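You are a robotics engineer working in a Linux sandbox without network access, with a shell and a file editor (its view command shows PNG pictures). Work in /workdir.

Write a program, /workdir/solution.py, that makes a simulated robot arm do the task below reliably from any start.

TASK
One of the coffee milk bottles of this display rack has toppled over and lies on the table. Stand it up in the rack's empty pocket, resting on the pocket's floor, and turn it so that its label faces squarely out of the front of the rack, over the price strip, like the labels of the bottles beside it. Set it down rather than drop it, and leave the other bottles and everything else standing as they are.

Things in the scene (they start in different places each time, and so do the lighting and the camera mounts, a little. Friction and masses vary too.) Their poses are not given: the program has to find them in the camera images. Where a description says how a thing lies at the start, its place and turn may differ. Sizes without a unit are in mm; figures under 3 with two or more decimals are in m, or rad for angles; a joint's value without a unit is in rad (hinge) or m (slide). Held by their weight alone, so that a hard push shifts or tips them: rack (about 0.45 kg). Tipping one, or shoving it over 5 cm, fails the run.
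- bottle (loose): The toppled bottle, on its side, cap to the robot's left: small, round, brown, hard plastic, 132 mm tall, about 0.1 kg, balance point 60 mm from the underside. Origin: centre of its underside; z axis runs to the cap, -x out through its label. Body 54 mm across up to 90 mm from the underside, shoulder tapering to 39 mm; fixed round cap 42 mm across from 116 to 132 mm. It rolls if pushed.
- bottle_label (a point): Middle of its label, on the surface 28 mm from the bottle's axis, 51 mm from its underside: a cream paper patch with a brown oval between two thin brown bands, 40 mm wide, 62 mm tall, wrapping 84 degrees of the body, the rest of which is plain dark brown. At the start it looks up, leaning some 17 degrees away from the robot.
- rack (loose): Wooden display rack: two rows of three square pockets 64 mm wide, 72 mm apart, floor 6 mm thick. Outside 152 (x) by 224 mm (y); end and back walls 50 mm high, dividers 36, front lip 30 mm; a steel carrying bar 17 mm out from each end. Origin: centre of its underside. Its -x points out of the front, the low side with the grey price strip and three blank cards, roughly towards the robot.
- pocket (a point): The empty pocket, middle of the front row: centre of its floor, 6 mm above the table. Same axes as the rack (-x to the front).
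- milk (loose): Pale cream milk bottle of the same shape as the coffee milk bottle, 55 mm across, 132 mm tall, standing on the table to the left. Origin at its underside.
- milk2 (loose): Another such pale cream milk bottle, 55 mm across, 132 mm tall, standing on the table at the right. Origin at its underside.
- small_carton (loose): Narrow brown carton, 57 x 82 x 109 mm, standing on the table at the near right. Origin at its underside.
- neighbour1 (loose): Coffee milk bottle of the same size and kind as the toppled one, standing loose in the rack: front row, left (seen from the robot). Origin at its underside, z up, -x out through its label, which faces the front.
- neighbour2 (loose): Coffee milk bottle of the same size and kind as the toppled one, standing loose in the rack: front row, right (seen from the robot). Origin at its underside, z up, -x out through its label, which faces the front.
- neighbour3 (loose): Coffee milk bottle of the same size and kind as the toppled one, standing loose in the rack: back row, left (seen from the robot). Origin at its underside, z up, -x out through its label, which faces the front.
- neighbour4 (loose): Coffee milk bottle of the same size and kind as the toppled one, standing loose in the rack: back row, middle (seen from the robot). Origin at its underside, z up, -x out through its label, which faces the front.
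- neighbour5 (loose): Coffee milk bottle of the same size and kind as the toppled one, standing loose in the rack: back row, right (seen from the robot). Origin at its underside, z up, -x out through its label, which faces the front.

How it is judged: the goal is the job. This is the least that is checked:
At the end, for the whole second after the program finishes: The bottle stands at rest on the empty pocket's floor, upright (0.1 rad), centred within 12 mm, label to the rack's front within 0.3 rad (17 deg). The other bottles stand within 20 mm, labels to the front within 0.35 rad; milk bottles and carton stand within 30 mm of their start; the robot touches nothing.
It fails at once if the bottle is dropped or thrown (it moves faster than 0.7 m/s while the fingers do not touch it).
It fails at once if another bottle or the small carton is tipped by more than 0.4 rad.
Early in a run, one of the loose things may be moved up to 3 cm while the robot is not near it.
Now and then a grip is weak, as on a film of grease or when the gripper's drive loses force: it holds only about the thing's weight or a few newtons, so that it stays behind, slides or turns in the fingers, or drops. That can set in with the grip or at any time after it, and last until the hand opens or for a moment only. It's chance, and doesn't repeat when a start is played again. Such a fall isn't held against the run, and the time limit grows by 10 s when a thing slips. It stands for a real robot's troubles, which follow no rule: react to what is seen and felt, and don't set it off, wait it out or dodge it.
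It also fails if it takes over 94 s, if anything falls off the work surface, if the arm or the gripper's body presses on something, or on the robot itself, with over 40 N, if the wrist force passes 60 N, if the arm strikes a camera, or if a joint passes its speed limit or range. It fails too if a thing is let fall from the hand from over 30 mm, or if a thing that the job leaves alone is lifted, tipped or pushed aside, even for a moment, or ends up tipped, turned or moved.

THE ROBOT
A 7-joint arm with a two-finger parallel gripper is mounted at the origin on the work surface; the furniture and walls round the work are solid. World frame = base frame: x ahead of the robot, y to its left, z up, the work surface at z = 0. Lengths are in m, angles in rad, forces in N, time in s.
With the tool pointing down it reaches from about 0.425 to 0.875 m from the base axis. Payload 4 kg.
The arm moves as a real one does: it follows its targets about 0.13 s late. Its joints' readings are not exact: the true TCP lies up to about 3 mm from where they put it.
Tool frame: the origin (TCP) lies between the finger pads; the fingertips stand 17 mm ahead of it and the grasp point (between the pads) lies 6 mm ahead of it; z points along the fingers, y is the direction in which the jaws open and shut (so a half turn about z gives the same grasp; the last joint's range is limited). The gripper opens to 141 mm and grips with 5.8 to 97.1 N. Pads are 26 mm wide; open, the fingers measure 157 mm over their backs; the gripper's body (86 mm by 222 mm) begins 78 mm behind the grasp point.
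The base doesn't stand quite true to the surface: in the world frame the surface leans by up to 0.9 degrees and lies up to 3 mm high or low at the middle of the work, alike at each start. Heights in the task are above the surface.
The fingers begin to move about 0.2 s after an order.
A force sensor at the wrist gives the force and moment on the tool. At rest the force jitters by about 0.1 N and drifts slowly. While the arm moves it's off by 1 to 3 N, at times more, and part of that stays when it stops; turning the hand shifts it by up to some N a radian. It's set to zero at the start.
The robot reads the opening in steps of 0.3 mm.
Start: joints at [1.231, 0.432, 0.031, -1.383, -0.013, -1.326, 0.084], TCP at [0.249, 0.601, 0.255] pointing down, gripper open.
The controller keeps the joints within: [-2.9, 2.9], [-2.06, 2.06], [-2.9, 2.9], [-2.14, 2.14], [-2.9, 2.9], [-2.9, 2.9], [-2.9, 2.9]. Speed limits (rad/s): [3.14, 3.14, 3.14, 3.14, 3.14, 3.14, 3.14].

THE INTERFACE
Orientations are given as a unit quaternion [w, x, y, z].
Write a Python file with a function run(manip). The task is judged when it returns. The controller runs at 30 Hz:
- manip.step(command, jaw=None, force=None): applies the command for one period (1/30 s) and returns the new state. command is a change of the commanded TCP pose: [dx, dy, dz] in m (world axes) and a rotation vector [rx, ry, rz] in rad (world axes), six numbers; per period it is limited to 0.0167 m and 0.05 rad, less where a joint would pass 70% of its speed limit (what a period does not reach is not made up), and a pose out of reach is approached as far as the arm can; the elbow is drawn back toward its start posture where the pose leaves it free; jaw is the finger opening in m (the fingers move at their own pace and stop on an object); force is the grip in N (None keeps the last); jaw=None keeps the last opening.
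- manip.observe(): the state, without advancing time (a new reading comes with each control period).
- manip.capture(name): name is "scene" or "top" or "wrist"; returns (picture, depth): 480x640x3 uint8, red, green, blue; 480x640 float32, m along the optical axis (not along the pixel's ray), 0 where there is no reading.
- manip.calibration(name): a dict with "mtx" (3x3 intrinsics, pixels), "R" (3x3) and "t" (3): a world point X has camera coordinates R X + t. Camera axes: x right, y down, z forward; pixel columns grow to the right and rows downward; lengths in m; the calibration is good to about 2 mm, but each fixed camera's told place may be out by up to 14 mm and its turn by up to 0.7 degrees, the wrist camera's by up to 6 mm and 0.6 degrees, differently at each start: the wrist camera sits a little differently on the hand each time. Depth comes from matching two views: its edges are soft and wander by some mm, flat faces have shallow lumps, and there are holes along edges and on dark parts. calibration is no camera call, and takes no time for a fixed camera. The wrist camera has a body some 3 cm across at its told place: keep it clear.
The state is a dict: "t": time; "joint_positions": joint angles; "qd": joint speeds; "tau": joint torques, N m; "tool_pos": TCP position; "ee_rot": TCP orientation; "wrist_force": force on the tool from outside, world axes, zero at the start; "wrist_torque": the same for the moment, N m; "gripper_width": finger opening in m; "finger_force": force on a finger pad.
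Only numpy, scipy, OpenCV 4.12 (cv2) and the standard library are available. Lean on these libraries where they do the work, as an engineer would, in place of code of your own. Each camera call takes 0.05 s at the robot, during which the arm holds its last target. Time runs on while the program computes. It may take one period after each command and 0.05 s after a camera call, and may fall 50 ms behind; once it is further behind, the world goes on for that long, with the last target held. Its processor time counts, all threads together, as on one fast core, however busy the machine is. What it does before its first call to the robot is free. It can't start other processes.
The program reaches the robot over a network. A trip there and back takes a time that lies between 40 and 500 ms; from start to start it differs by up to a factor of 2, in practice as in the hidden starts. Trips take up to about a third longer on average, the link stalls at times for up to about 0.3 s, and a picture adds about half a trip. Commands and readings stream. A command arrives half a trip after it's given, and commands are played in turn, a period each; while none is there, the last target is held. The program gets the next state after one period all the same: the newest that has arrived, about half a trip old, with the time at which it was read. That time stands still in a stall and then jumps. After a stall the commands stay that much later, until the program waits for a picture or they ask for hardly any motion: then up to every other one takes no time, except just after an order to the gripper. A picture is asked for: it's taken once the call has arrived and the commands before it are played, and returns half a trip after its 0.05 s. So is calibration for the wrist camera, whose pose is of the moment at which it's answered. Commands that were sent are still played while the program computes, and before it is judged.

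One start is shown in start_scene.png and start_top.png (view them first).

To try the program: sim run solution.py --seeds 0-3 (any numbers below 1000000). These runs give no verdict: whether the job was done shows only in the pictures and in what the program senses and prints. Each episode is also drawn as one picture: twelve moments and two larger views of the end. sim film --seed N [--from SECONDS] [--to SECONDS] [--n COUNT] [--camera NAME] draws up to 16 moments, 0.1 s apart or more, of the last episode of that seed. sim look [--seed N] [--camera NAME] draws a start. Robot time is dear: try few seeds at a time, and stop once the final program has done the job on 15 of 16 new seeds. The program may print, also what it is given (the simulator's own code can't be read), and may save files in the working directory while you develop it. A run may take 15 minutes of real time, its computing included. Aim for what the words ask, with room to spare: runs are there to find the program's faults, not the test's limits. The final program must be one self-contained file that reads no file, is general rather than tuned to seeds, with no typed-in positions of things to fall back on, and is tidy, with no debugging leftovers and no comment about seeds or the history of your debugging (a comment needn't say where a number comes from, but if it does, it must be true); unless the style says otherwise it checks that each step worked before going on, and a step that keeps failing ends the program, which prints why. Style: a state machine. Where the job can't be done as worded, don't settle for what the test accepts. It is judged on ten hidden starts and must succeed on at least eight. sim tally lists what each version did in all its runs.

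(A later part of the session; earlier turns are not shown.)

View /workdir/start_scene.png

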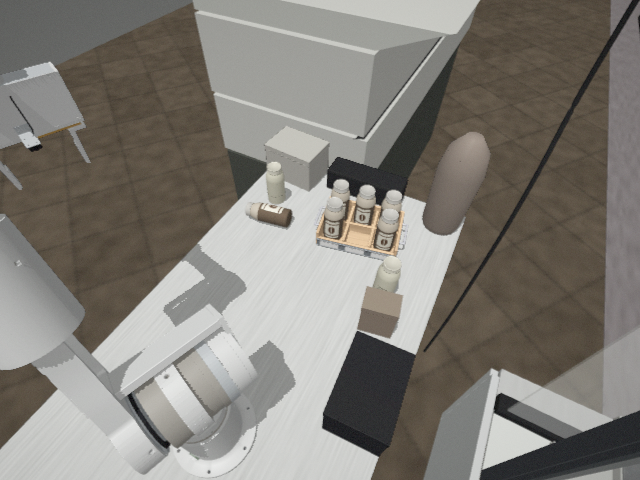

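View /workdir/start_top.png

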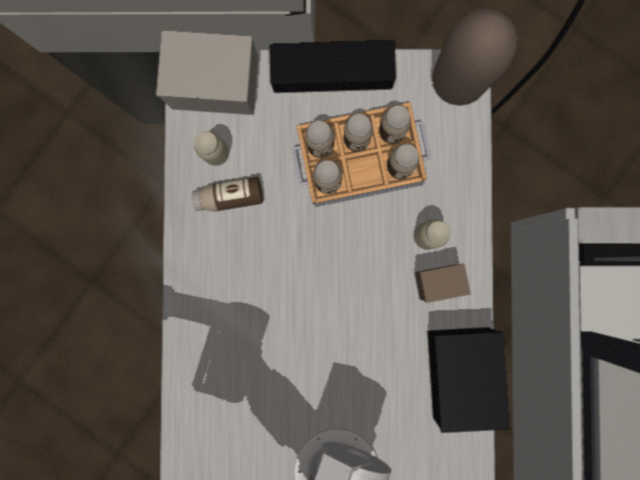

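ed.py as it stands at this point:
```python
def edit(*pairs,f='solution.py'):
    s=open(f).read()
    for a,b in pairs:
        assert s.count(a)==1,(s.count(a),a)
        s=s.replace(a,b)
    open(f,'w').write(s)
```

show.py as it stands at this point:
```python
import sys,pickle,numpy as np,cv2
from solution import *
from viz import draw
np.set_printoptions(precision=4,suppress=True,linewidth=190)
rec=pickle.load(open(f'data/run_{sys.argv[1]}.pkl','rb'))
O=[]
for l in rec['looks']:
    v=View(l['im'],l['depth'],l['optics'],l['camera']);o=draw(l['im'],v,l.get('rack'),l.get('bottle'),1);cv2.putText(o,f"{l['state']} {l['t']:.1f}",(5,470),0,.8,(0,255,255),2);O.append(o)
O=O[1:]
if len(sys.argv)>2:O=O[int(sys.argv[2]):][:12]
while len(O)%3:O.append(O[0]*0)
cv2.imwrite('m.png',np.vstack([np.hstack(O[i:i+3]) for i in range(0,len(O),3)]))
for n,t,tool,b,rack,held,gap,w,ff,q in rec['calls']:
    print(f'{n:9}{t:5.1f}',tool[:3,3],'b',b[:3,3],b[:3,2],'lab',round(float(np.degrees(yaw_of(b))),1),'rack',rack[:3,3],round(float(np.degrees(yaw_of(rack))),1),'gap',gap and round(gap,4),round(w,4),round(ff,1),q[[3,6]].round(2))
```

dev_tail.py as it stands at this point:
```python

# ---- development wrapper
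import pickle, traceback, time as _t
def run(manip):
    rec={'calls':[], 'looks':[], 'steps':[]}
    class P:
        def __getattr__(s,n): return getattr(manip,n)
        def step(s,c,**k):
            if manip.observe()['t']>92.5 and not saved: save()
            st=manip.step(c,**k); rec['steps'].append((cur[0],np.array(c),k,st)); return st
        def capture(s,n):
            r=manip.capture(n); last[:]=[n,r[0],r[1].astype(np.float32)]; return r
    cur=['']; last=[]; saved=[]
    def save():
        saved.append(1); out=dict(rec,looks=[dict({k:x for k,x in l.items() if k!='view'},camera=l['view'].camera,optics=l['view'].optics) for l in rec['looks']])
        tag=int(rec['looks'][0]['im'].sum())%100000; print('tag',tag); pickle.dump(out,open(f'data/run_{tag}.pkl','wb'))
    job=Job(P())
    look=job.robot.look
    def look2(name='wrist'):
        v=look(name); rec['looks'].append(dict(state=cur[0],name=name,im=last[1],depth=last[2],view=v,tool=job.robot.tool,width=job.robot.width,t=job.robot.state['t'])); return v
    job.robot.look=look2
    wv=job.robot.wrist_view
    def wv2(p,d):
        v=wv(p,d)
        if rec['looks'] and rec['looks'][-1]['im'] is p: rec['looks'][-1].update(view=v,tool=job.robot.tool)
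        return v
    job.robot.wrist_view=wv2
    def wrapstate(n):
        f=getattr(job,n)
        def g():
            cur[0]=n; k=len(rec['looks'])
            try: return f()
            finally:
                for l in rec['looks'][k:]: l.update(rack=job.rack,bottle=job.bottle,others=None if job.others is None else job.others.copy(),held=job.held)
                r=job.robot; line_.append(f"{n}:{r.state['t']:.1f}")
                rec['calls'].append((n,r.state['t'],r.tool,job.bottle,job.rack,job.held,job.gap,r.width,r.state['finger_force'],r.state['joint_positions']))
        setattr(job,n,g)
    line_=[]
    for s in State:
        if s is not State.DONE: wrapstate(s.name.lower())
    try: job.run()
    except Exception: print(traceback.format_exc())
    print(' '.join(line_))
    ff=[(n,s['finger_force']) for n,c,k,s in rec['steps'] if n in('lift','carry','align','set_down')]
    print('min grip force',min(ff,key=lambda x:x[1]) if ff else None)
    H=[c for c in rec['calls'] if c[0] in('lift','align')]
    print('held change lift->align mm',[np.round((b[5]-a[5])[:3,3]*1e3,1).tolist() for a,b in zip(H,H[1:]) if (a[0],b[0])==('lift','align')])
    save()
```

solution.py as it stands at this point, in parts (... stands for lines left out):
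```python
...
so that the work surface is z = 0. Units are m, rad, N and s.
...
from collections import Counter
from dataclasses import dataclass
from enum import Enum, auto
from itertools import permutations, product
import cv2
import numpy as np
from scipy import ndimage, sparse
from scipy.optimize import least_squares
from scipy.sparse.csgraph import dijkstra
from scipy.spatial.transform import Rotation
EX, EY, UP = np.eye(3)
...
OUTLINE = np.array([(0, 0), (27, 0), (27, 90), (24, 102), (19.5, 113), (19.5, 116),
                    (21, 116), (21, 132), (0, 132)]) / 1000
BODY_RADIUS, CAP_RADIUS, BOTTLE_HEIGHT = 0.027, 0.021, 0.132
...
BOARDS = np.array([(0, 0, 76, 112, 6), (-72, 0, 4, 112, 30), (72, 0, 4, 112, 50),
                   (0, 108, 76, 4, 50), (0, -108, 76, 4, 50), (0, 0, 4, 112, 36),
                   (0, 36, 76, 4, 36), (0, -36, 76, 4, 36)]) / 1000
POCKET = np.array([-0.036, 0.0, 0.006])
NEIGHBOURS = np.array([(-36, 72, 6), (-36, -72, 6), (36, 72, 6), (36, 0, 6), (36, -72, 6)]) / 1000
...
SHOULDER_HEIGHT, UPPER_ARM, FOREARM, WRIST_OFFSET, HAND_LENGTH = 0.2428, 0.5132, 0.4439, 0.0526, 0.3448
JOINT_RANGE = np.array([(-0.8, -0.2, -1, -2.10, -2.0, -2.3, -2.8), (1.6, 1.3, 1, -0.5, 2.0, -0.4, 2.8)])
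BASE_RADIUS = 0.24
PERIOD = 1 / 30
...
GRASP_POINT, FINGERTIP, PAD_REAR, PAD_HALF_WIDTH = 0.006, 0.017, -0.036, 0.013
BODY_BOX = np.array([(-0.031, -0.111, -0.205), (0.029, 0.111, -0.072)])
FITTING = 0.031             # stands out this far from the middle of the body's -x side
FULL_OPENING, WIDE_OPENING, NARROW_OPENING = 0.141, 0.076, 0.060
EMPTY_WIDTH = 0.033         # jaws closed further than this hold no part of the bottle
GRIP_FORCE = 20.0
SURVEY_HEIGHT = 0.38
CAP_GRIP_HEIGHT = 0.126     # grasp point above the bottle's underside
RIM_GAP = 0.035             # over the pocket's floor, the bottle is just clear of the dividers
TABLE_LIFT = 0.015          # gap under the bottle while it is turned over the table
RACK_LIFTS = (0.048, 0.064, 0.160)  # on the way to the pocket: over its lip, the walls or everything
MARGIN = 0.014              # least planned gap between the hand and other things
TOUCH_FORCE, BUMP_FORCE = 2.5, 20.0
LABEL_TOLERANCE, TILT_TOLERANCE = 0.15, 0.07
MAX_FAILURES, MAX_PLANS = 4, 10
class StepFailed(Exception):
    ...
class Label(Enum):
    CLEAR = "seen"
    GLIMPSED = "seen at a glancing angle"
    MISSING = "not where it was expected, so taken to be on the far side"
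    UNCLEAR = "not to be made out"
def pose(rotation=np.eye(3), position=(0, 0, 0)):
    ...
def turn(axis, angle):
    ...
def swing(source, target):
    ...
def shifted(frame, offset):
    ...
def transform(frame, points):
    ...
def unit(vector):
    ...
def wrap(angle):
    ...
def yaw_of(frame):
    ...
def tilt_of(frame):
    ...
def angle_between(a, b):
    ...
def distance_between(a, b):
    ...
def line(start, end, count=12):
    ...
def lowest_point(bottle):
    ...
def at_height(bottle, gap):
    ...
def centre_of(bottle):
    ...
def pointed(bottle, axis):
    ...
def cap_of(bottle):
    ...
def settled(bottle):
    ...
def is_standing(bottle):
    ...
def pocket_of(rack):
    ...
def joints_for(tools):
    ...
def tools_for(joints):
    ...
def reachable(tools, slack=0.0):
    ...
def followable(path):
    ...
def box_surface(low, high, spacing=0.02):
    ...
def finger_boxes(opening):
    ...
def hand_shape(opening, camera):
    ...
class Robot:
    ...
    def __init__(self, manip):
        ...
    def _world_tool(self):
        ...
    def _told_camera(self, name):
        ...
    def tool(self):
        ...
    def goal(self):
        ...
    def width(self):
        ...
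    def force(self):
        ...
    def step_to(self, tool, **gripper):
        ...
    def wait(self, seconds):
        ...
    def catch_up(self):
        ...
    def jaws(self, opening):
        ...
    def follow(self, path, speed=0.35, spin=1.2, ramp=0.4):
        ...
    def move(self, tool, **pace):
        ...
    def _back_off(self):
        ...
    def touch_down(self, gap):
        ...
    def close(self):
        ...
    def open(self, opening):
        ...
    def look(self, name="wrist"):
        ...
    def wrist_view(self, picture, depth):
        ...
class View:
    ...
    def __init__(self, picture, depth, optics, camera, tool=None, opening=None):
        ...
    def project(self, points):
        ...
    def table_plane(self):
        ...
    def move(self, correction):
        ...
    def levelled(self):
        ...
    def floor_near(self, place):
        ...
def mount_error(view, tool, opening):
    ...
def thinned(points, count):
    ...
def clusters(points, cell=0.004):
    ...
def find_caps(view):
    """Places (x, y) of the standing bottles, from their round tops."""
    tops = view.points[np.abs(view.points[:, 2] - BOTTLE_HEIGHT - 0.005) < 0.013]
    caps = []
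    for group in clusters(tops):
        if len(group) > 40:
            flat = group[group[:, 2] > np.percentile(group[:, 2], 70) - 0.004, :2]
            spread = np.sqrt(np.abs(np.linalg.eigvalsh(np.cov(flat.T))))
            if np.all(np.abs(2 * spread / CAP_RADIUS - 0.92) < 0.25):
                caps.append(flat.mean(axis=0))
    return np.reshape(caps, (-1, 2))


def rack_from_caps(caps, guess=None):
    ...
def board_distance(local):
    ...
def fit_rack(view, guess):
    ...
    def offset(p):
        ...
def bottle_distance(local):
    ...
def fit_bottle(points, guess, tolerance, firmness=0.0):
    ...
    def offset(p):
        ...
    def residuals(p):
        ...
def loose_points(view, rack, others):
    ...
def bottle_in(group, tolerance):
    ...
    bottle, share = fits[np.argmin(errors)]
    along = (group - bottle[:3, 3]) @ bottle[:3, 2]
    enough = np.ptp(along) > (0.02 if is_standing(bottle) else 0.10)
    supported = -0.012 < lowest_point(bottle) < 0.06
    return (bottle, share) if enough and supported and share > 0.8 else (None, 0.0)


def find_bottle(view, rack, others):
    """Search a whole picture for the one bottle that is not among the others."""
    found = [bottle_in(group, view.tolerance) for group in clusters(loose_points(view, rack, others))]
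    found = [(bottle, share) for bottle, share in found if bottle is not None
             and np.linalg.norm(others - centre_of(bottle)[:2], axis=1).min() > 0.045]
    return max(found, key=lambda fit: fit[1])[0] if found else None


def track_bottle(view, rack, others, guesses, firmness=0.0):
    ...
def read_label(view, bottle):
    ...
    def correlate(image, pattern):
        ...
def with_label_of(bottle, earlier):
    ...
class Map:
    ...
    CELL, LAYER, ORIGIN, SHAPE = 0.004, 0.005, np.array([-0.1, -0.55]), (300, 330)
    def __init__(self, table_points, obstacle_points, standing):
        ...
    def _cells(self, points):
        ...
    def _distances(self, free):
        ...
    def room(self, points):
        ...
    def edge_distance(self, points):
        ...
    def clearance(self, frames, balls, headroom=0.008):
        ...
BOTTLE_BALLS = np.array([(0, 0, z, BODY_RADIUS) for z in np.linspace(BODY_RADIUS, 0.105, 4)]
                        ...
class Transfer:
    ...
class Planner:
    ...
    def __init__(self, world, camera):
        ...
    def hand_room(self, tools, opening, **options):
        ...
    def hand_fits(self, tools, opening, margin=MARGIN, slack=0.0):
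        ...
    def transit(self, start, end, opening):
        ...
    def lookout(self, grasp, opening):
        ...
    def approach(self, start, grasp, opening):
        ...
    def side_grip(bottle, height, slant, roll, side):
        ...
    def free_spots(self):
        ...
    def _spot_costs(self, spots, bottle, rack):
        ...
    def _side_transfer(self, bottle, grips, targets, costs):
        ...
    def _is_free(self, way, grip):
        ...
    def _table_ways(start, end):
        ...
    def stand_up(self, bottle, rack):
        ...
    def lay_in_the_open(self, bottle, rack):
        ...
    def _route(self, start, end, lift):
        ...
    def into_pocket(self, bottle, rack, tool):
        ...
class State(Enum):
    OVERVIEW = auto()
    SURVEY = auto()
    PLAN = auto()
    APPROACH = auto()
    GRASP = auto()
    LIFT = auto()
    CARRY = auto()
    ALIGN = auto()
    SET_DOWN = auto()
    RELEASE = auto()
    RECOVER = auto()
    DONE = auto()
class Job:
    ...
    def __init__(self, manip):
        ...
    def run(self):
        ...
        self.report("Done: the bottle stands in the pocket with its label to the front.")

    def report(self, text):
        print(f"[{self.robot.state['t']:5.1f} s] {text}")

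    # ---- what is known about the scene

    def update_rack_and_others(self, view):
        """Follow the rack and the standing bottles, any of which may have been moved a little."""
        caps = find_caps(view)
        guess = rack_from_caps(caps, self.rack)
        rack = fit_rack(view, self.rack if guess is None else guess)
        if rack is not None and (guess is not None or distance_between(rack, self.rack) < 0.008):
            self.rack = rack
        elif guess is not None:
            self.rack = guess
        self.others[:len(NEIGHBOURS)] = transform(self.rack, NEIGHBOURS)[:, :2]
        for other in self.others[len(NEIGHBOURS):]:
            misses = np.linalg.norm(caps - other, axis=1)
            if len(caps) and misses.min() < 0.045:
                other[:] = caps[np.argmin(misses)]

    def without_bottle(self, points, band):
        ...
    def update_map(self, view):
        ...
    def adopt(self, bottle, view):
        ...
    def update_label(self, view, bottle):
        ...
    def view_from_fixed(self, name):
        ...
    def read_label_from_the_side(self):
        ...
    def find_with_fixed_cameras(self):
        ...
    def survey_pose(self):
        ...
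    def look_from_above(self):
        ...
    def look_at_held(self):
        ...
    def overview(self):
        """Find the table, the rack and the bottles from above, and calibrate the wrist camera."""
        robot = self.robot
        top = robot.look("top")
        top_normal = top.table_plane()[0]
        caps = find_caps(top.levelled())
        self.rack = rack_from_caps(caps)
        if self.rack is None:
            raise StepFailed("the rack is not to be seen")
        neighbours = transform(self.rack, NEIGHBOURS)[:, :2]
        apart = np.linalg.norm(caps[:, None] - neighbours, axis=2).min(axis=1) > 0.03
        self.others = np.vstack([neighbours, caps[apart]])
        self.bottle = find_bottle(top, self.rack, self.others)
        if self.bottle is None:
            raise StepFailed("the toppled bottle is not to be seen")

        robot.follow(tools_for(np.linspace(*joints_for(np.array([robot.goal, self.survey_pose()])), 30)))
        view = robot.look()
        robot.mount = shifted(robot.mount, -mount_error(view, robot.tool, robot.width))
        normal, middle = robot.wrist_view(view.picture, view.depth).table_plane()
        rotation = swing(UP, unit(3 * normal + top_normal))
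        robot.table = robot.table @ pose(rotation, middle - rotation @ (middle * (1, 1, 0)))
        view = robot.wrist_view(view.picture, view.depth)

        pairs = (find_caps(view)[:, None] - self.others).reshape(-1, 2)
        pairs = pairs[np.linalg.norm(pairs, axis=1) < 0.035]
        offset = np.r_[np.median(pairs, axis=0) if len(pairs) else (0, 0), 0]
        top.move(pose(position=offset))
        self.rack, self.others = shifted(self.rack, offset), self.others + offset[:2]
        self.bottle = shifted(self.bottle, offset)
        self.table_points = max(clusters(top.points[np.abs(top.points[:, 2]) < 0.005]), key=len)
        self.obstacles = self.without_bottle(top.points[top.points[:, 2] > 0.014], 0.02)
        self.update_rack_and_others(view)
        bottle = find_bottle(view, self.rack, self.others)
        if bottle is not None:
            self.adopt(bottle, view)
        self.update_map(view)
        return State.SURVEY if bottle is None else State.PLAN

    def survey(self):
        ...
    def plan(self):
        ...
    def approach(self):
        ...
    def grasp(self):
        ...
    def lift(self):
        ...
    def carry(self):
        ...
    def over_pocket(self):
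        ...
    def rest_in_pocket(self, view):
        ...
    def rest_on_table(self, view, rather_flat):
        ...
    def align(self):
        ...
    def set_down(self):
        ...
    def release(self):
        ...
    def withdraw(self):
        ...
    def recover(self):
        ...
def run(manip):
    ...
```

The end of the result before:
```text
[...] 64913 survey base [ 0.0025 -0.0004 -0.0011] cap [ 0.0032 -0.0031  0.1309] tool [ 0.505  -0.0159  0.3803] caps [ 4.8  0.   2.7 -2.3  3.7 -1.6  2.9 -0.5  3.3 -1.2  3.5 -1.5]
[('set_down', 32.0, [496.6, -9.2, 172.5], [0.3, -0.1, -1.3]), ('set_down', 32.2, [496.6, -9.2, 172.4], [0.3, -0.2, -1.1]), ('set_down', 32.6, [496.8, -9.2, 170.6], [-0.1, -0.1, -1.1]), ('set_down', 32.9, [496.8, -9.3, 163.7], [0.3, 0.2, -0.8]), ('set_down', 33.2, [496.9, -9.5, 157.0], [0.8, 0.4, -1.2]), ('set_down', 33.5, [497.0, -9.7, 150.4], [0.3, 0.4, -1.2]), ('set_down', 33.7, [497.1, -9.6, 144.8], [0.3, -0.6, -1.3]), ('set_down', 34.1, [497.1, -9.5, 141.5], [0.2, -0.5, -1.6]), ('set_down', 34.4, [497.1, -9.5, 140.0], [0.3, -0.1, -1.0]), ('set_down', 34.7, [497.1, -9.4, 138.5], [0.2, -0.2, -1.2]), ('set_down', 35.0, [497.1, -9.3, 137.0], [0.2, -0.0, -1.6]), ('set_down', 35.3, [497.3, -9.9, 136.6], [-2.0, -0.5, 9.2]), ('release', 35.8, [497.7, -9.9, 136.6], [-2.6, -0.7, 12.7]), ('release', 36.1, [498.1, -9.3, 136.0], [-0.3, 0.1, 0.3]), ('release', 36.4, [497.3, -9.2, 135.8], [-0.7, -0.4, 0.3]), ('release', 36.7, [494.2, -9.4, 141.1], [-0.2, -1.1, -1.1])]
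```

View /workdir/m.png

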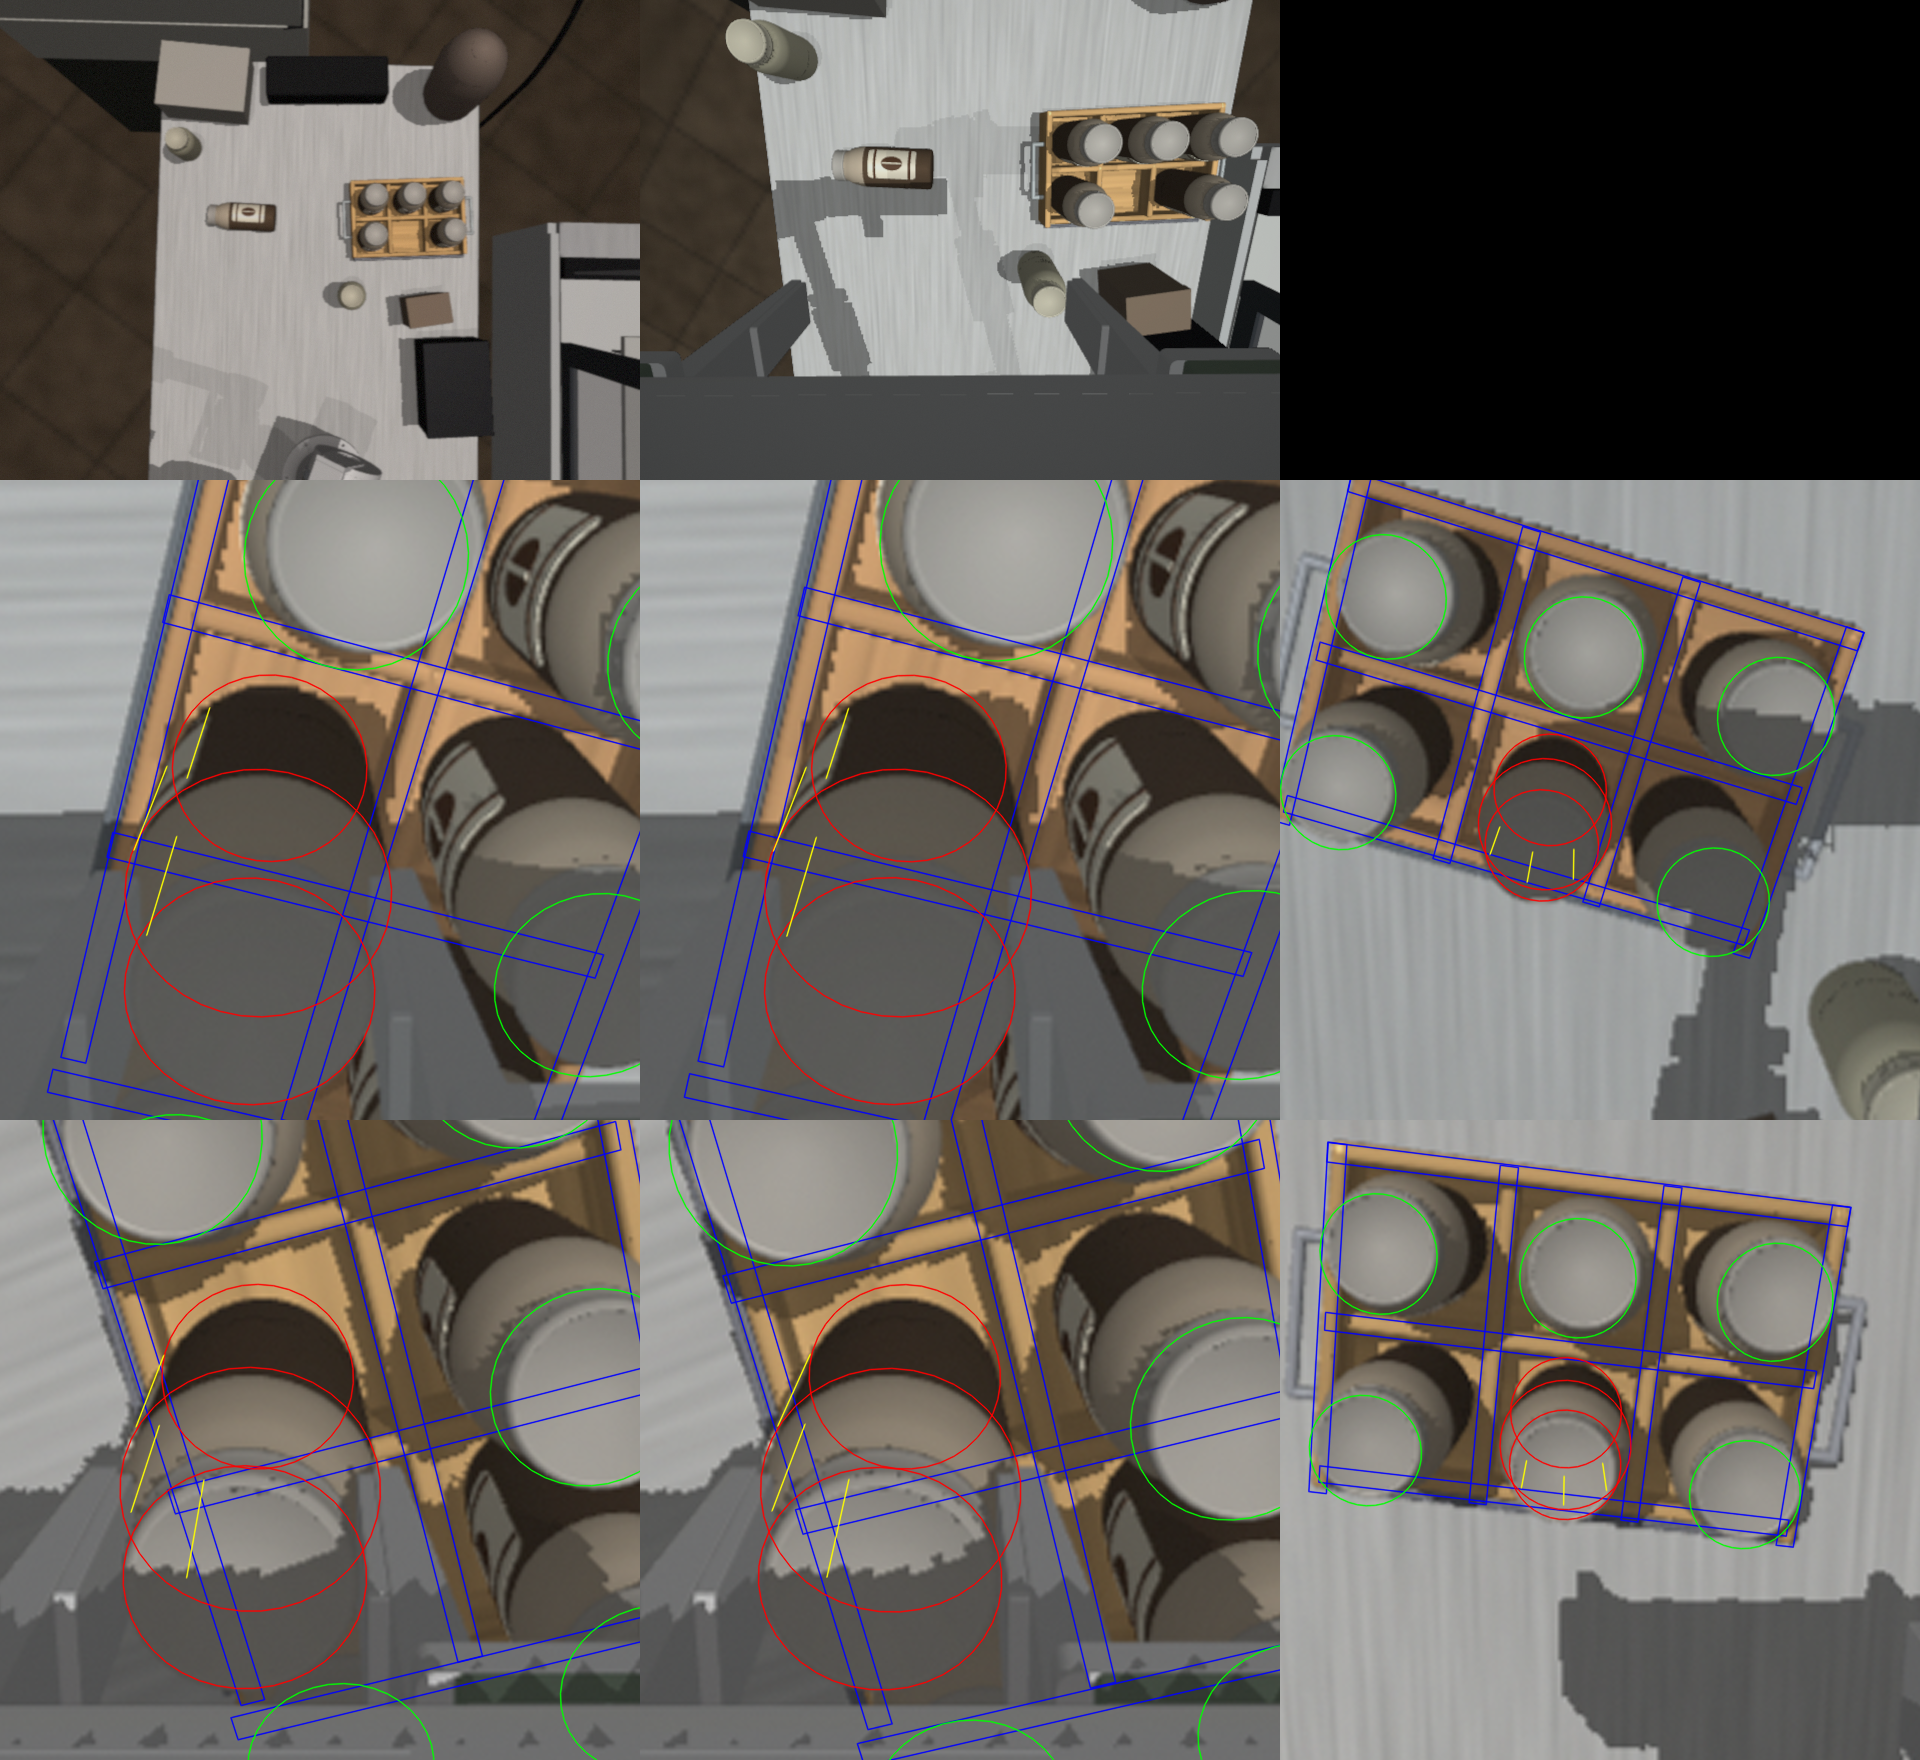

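```bash
cd /workdir; python3 - <<'E'
from ed import edit
s=open('solution.py').read()
def cut(a,b):return s[s.index(a):s.index(b)]
edit(("np.all(np.abs(2 * spread / CAP_RADIUS - 0.92) < 0.25)","0.5 * CAP_RADIUS < 2 * spread[0] and 2 * spread[1] < 1.2 * CAP_RADIUS"),
('''def find_bottle(view, rack, others):
    """Search a whole picture for the one bottle that is not among the others."""''','''def find_bottle(view, rack, others, toppled=False):
    """Search a whole picture for the one bottle that is not among the others, and is toppled if so asked."""'''),
("for bottle, share in found if bottle is not None\n","for bottle, share in found\n             if bottle is not None and not (toppled and is_standing(bottle))\n"),
('''        neighbours = transform(self.rack, NEIGHBOURS)[:, :2]
        apart = np.linalg.norm(caps[:, None] - neighbours, axis=2).min(axis=1) > 0.03
        self.others = np.vstack([neighbours, caps[apart]])
        self.bottle = find_bottle(top, self.rack, self.others)
''','''        self.others = transform(self.rack, NEIGHBOURS)[:, :2]
        self.leave_alone(caps)
        self.bottle = find_bottle(top, self.rack, self.others, toppled=True)
'''),
('''        bottle = find_bottle(view, self.rack, self.others)
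        if bottle is not None:
            self.adopt''','''        self.leave_alone(find_caps(view))
        bottle = find_bottle(view, self.rack, self.others, toppled=True)
        if bottle is not None:
            self.adopt'''),
("    def update_rack_and_others(",'''    def leave_alone(self, caps):
        """Add the standing bottles that are not yet known to the others."""
        new = np.linalg.norm(caps[:, None] - self.others, axis=2).min(axis=1) > 0.04
        self.others = np.vstack([self.others, caps[new]])

    def update_rack_and_others('''))
edit(("            st=manip.step(c,**k);","""            if cur[0]!=inj['state']: inj.update(state=cur[0],n=0); inj['count'][cur[0]]+=1
            inj['n']+=1
            for name,nth,step,jaw in FAULTS:
                if (name,nth,step)==(cur[0],inj['count'][name],inj['n']): k=dict(k,jaw=jaw); print('INJECT',name,jaw,round(manip.observe()['t'],1))
            st=manip.step(c,**k);"""),("    cur=['']; last","    inj=dict(state='',n=0,count=Counter())\n    cur=['']; last"),f='dev_tail.py')
E
cat > go.sh <<'E'
cat solution.py dev_tail.py > dev.py; echo "FAULTS=[$2]" >> dev.py; sim run dev.py --seeds $1
E
sh go.sh 101 "('lift',1,1,.0548),('lift',3,1,.043),('lift',3,14,0.0)"; sh go.sh 105 "('carry',1,30,.0548)";  sh go.sh 106 "('carry',1,28,.062),('carry',1,50,0.0)"
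```

```text
seed 101: ran (70.26 s, 2.62 s of it while the program computed)
  peaks (forces smoothed over 0.04 s; joint_speed as a share of its limit): {'wrist_N': 10.92, 'joint_speed': 0.49}
  printed:
    [  3.6 s] Bottle at [0.509 0.168 0.027]: going to stand it up
    [  6.5 s] Things have shifted
    [  6.5 s] Bottle at [0.486 0.169 0.028]: going to stand it up
    INJECT lift 0.0548 11.2
    [ 12.7 s] LIFT failed: the bottle slid 15 mm and turned 1 deg in the fingers
    [ 17.0 s] Bottle at [0.487 0.173 0.028]: going to stand it up
    [ 33.1 s] Bottle at [0.438 0.138 0.064]: going to put it in the pocket
    INJECT lift 0.043 38.0
    INJECT lift 0.0 38.5
    [ 39.4 s] LIFT failed: the bottle slid 12 mm and turned 1 deg in the fingers
    [ 45.2 s] Bottle at [0.437 0.139 0.065]: going to put it in the pocket
    [ 68.1 s] In the pocket: 2.5 mm off centre, label -2.0 deg off (seen)
    [ 68.1 s] Done: the bottle stands in the pocket with its label to the front.
    overview:3.6 plan:3.6 approach:6.5 plan:6.5 approach:8.2 grasp:11.2 lift:12.7 recover:12.7 align:13.6 set_down:15.5 release:17.0 plan:17.0 approach:18.5 grasp:20.9 lift:22.2 carry:24.6 align:25.5 set_down:28.0 release:29.6 survey:33.1 plan:33.1 approach:35.9 grasp:38.0 lift:39.4 recover:39.4 align:40.4 set_down:41.7 release:42.8 survey:45.2 plan:45.2 approach:47.9 grasp:50.0 lift:51.3 carry:58.8 align:60.8 set_down:64.3 release:65.5 survey:68.1
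    min grip force ('lift', 0.0)
    held change lift->align mm [[0.2, 0.0, 0.4], [-0.3, -1.1, -0.2], [2.1, 0.2, -0.0], [-0.5, 0.7, 0.0]]
    tag 96380
seed 101 drawn, picture: /workdir/pics/film_24_101.png
1 run
seed 105: ran (19.6 s, 0.57 s of it while the program computed)
  peaks (forces smoothed over 0.04 s; joint_speed as a share of its limit): {'wrist_N': 3.56, 'joint_speed': 0.34}
  printed:
    [  4.0 s] Bottle at [0.486 0.233 0.026]: going to stand it up
    INJECT carry 0.0548 12.8
    [ 15.8 s] ALIGN failed: the bottle cannot be made out in the hand
    [ 16.6 s] ALIGN failed: the bottle cannot be made out in the hand
    [ 17.4 s] ALIGN failed: the bottle cannot be made out in the hand
    [ 18.2 s] ALIGN failed: the bottle cannot be made out in the hand
    [ 18.2 s] Giving up, as ALIGN keeps failing: the bottle cannot be made out in the hand
    overview:4.0 plan:4.0 approach:7.1 grasp:10.1 lift:11.7 carry:14.8 align:15.8 recover:15.8 align:16.6 recover:16.6 align:17.4 recover:17.4 align:18.2
    min grip force ('carry', 0.0)
    held change lift->align mm [[0.0, 0.0, 0.0]]
    tag 75795
seed 105 drawn, picture: /workdir/pics/film_25_105.png
1 run
seed 106: ran (55.72 s, 1.67 s of it while the program computed)
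  peaks (forces smoothed over 0.04 s; joint_speed as a share of its limit): {'wrist_N': 16.9, 'joint_speed': 0.57}
  printed:
    [  4.1 s] Bottle at [0.526 0.15  0.027]: going to stand it up
    INJECT carry 0.062 11.9
    INJECT carry 0.0 12.6
    [ 13.7 s] ALIGN failed: the bottle slipped out of the fingers
    [ 16.8 s] Bottle at [0.498 0.184 0.026]: going to stand it up
    [ 33.0 s] Bottle at [0.443 0.141 0.064]: going to put it in the pocket
    [ 53.6 s] In the pocket: 2.7 mm off centre, label -2.4 deg off (seen)
    [ 53.6 s] Done: the bottle stands in the pocket with its label to the front.
    overview:4.1 plan:4.1 approach:7.0 grasp:9.5 lift:10.9 carry:12.9 align:13.7 recover:14.5 survey:16.8 plan:16.8 approach:19.8 grasp:22.2 lift:23.7 carry:25.9 align:26.9 set_down:29.5 release:30.9 survey:33.0 plan:33.0 approach:36.0 grasp:38.2 lift:39.7 carry:43.8 align:45.9 set_down:49.9 release:51.1 survey:53.6
    min grip force ('carry', 0.0)
    held change lift->align mm [[0.0, 0.0, 0.0], [0.8, -0.1, 0.4], [0.4, -0.5, 0.0]]
    tag 76862
seed 106 drawn, picture: /workdir/pics/film_26_106.png
1 run
```

```bash
cd /workdir; sim film --seed 105 --from 12.6 --to 16 --n 12; python3 show.py 75795 | tail -7; sim film --seed 101 --from 51 --to 60 --n 12
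```

View /workdir/m.png

```text
picture: /workdir/pics/part_0_105.png
align     15.8 [0.4067 0.1833 0.0883] b [0.4915 0.1682 0.0451] [-0.0727  0.9972 -0.0199] lab -172.1 rack [ 0.5955 -0.027  -0.0016] 0.6 gap None 0.0547 0.0 [-1.86  2.32]
recover   15.8 [0.4067 0.1833 0.0883] b [0.4915 0.1682 0.0451] [-0.0727  0.9972 -0.0199] lab -172.1 rack [ 0.5955 -0.027  -0.0016] 0.6 gap None 0.0547 0.0 [-1.86  2.32]
align     16.6 [0.4064 0.1831 0.0883] b [0.4915 0.1682 0.0451] [-0.0727  0.9972 -0.0199] lab -172.1 rack [ 0.5955 -0.027  -0.0016] 0.6 gap None 0.0547 0.0 [-1.87  2.34]
recover   16.6 [0.4064 0.1831 0.0883] b [0.4915 0.1682 0.0451] [-0.0727  0.9972 -0.0199] lab -172.1 rack [ 0.5955 -0.027  -0.0016] 0.6 gap None 0.0547 0.0 [-1.87  2.34]
align     17.4 [0.4064 0.1831 0.0883] b [0.4915 0.1682 0.0451] [-0.0727  0.9972 -0.0199] lab -172.1 rack [ 0.5955 -0.027  -0.0016] 0.6 gap None 0.0547 0.0 [-1.87  2.36]
recover   17.4 [0.4064 0.1831 0.0883] b [0.4915 0.1682 0.0451] [-0.0727  0.9972 -0.0199] lab -172.1 rack [ 0.5955 -0.027  -0.0016] 0.6 gap None 0.0547 0.0 [-1.87  2.36]
align     18.2 [0.4064 0.1831 0.0884] b [0.4915 0.1682 0.0451] [-0.0727  0.9972 -0.0199] lab -172.1 rack [ 0.5955 -0.027  -0.0016] 0.6 gap None 0.0547 0.0 [-1.88  2.38]
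picture: /workdir/pics/part_1_101.png
```

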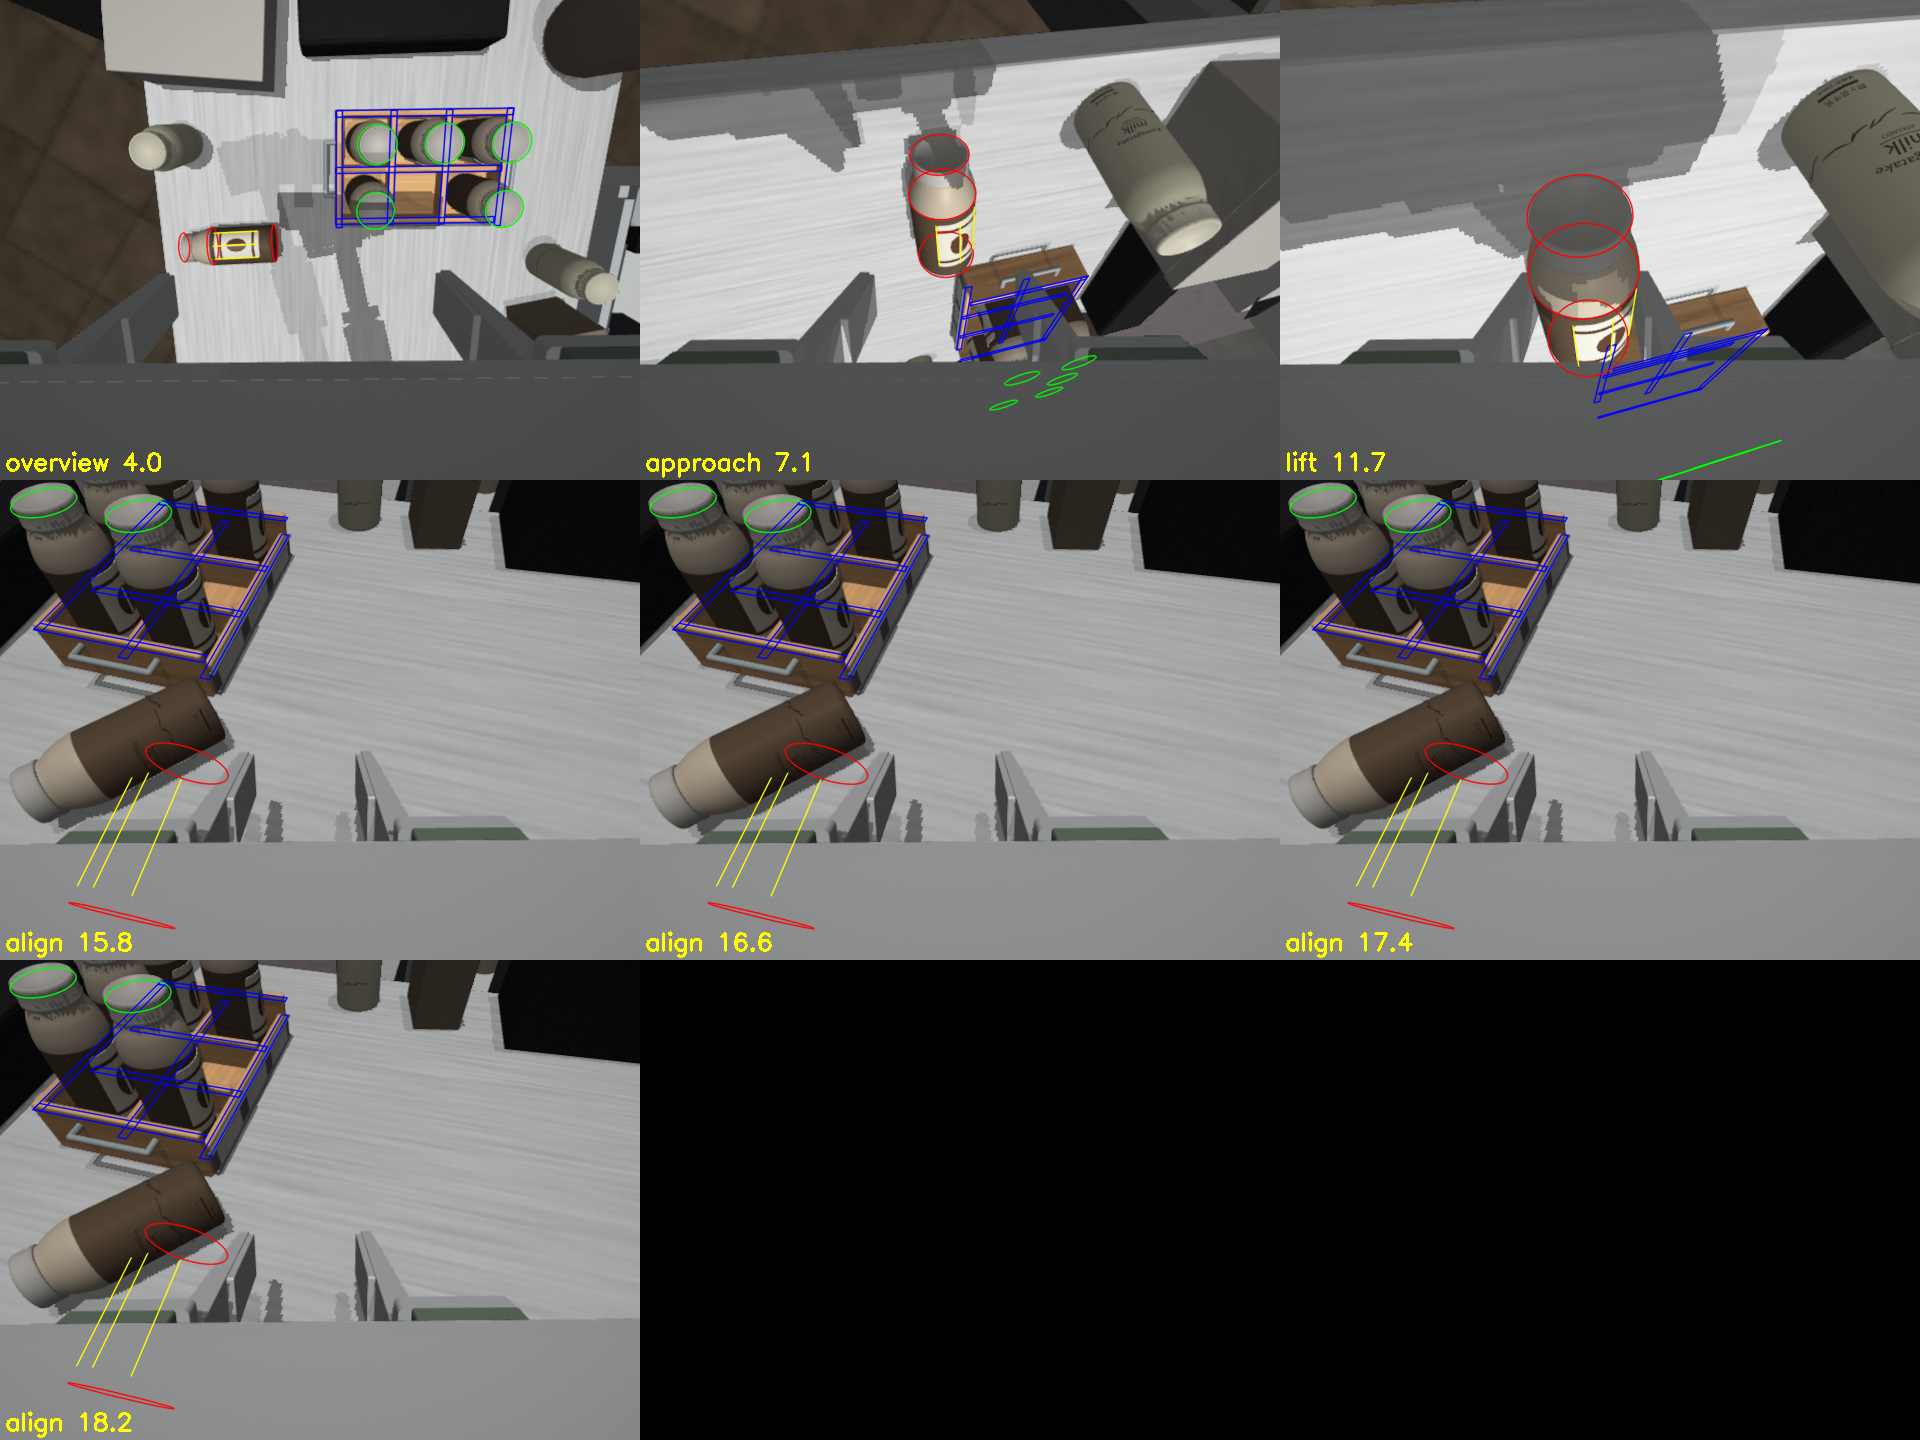

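View /workdir/pics/part_0_105.png

View /workdir/pics/part_1_101.png

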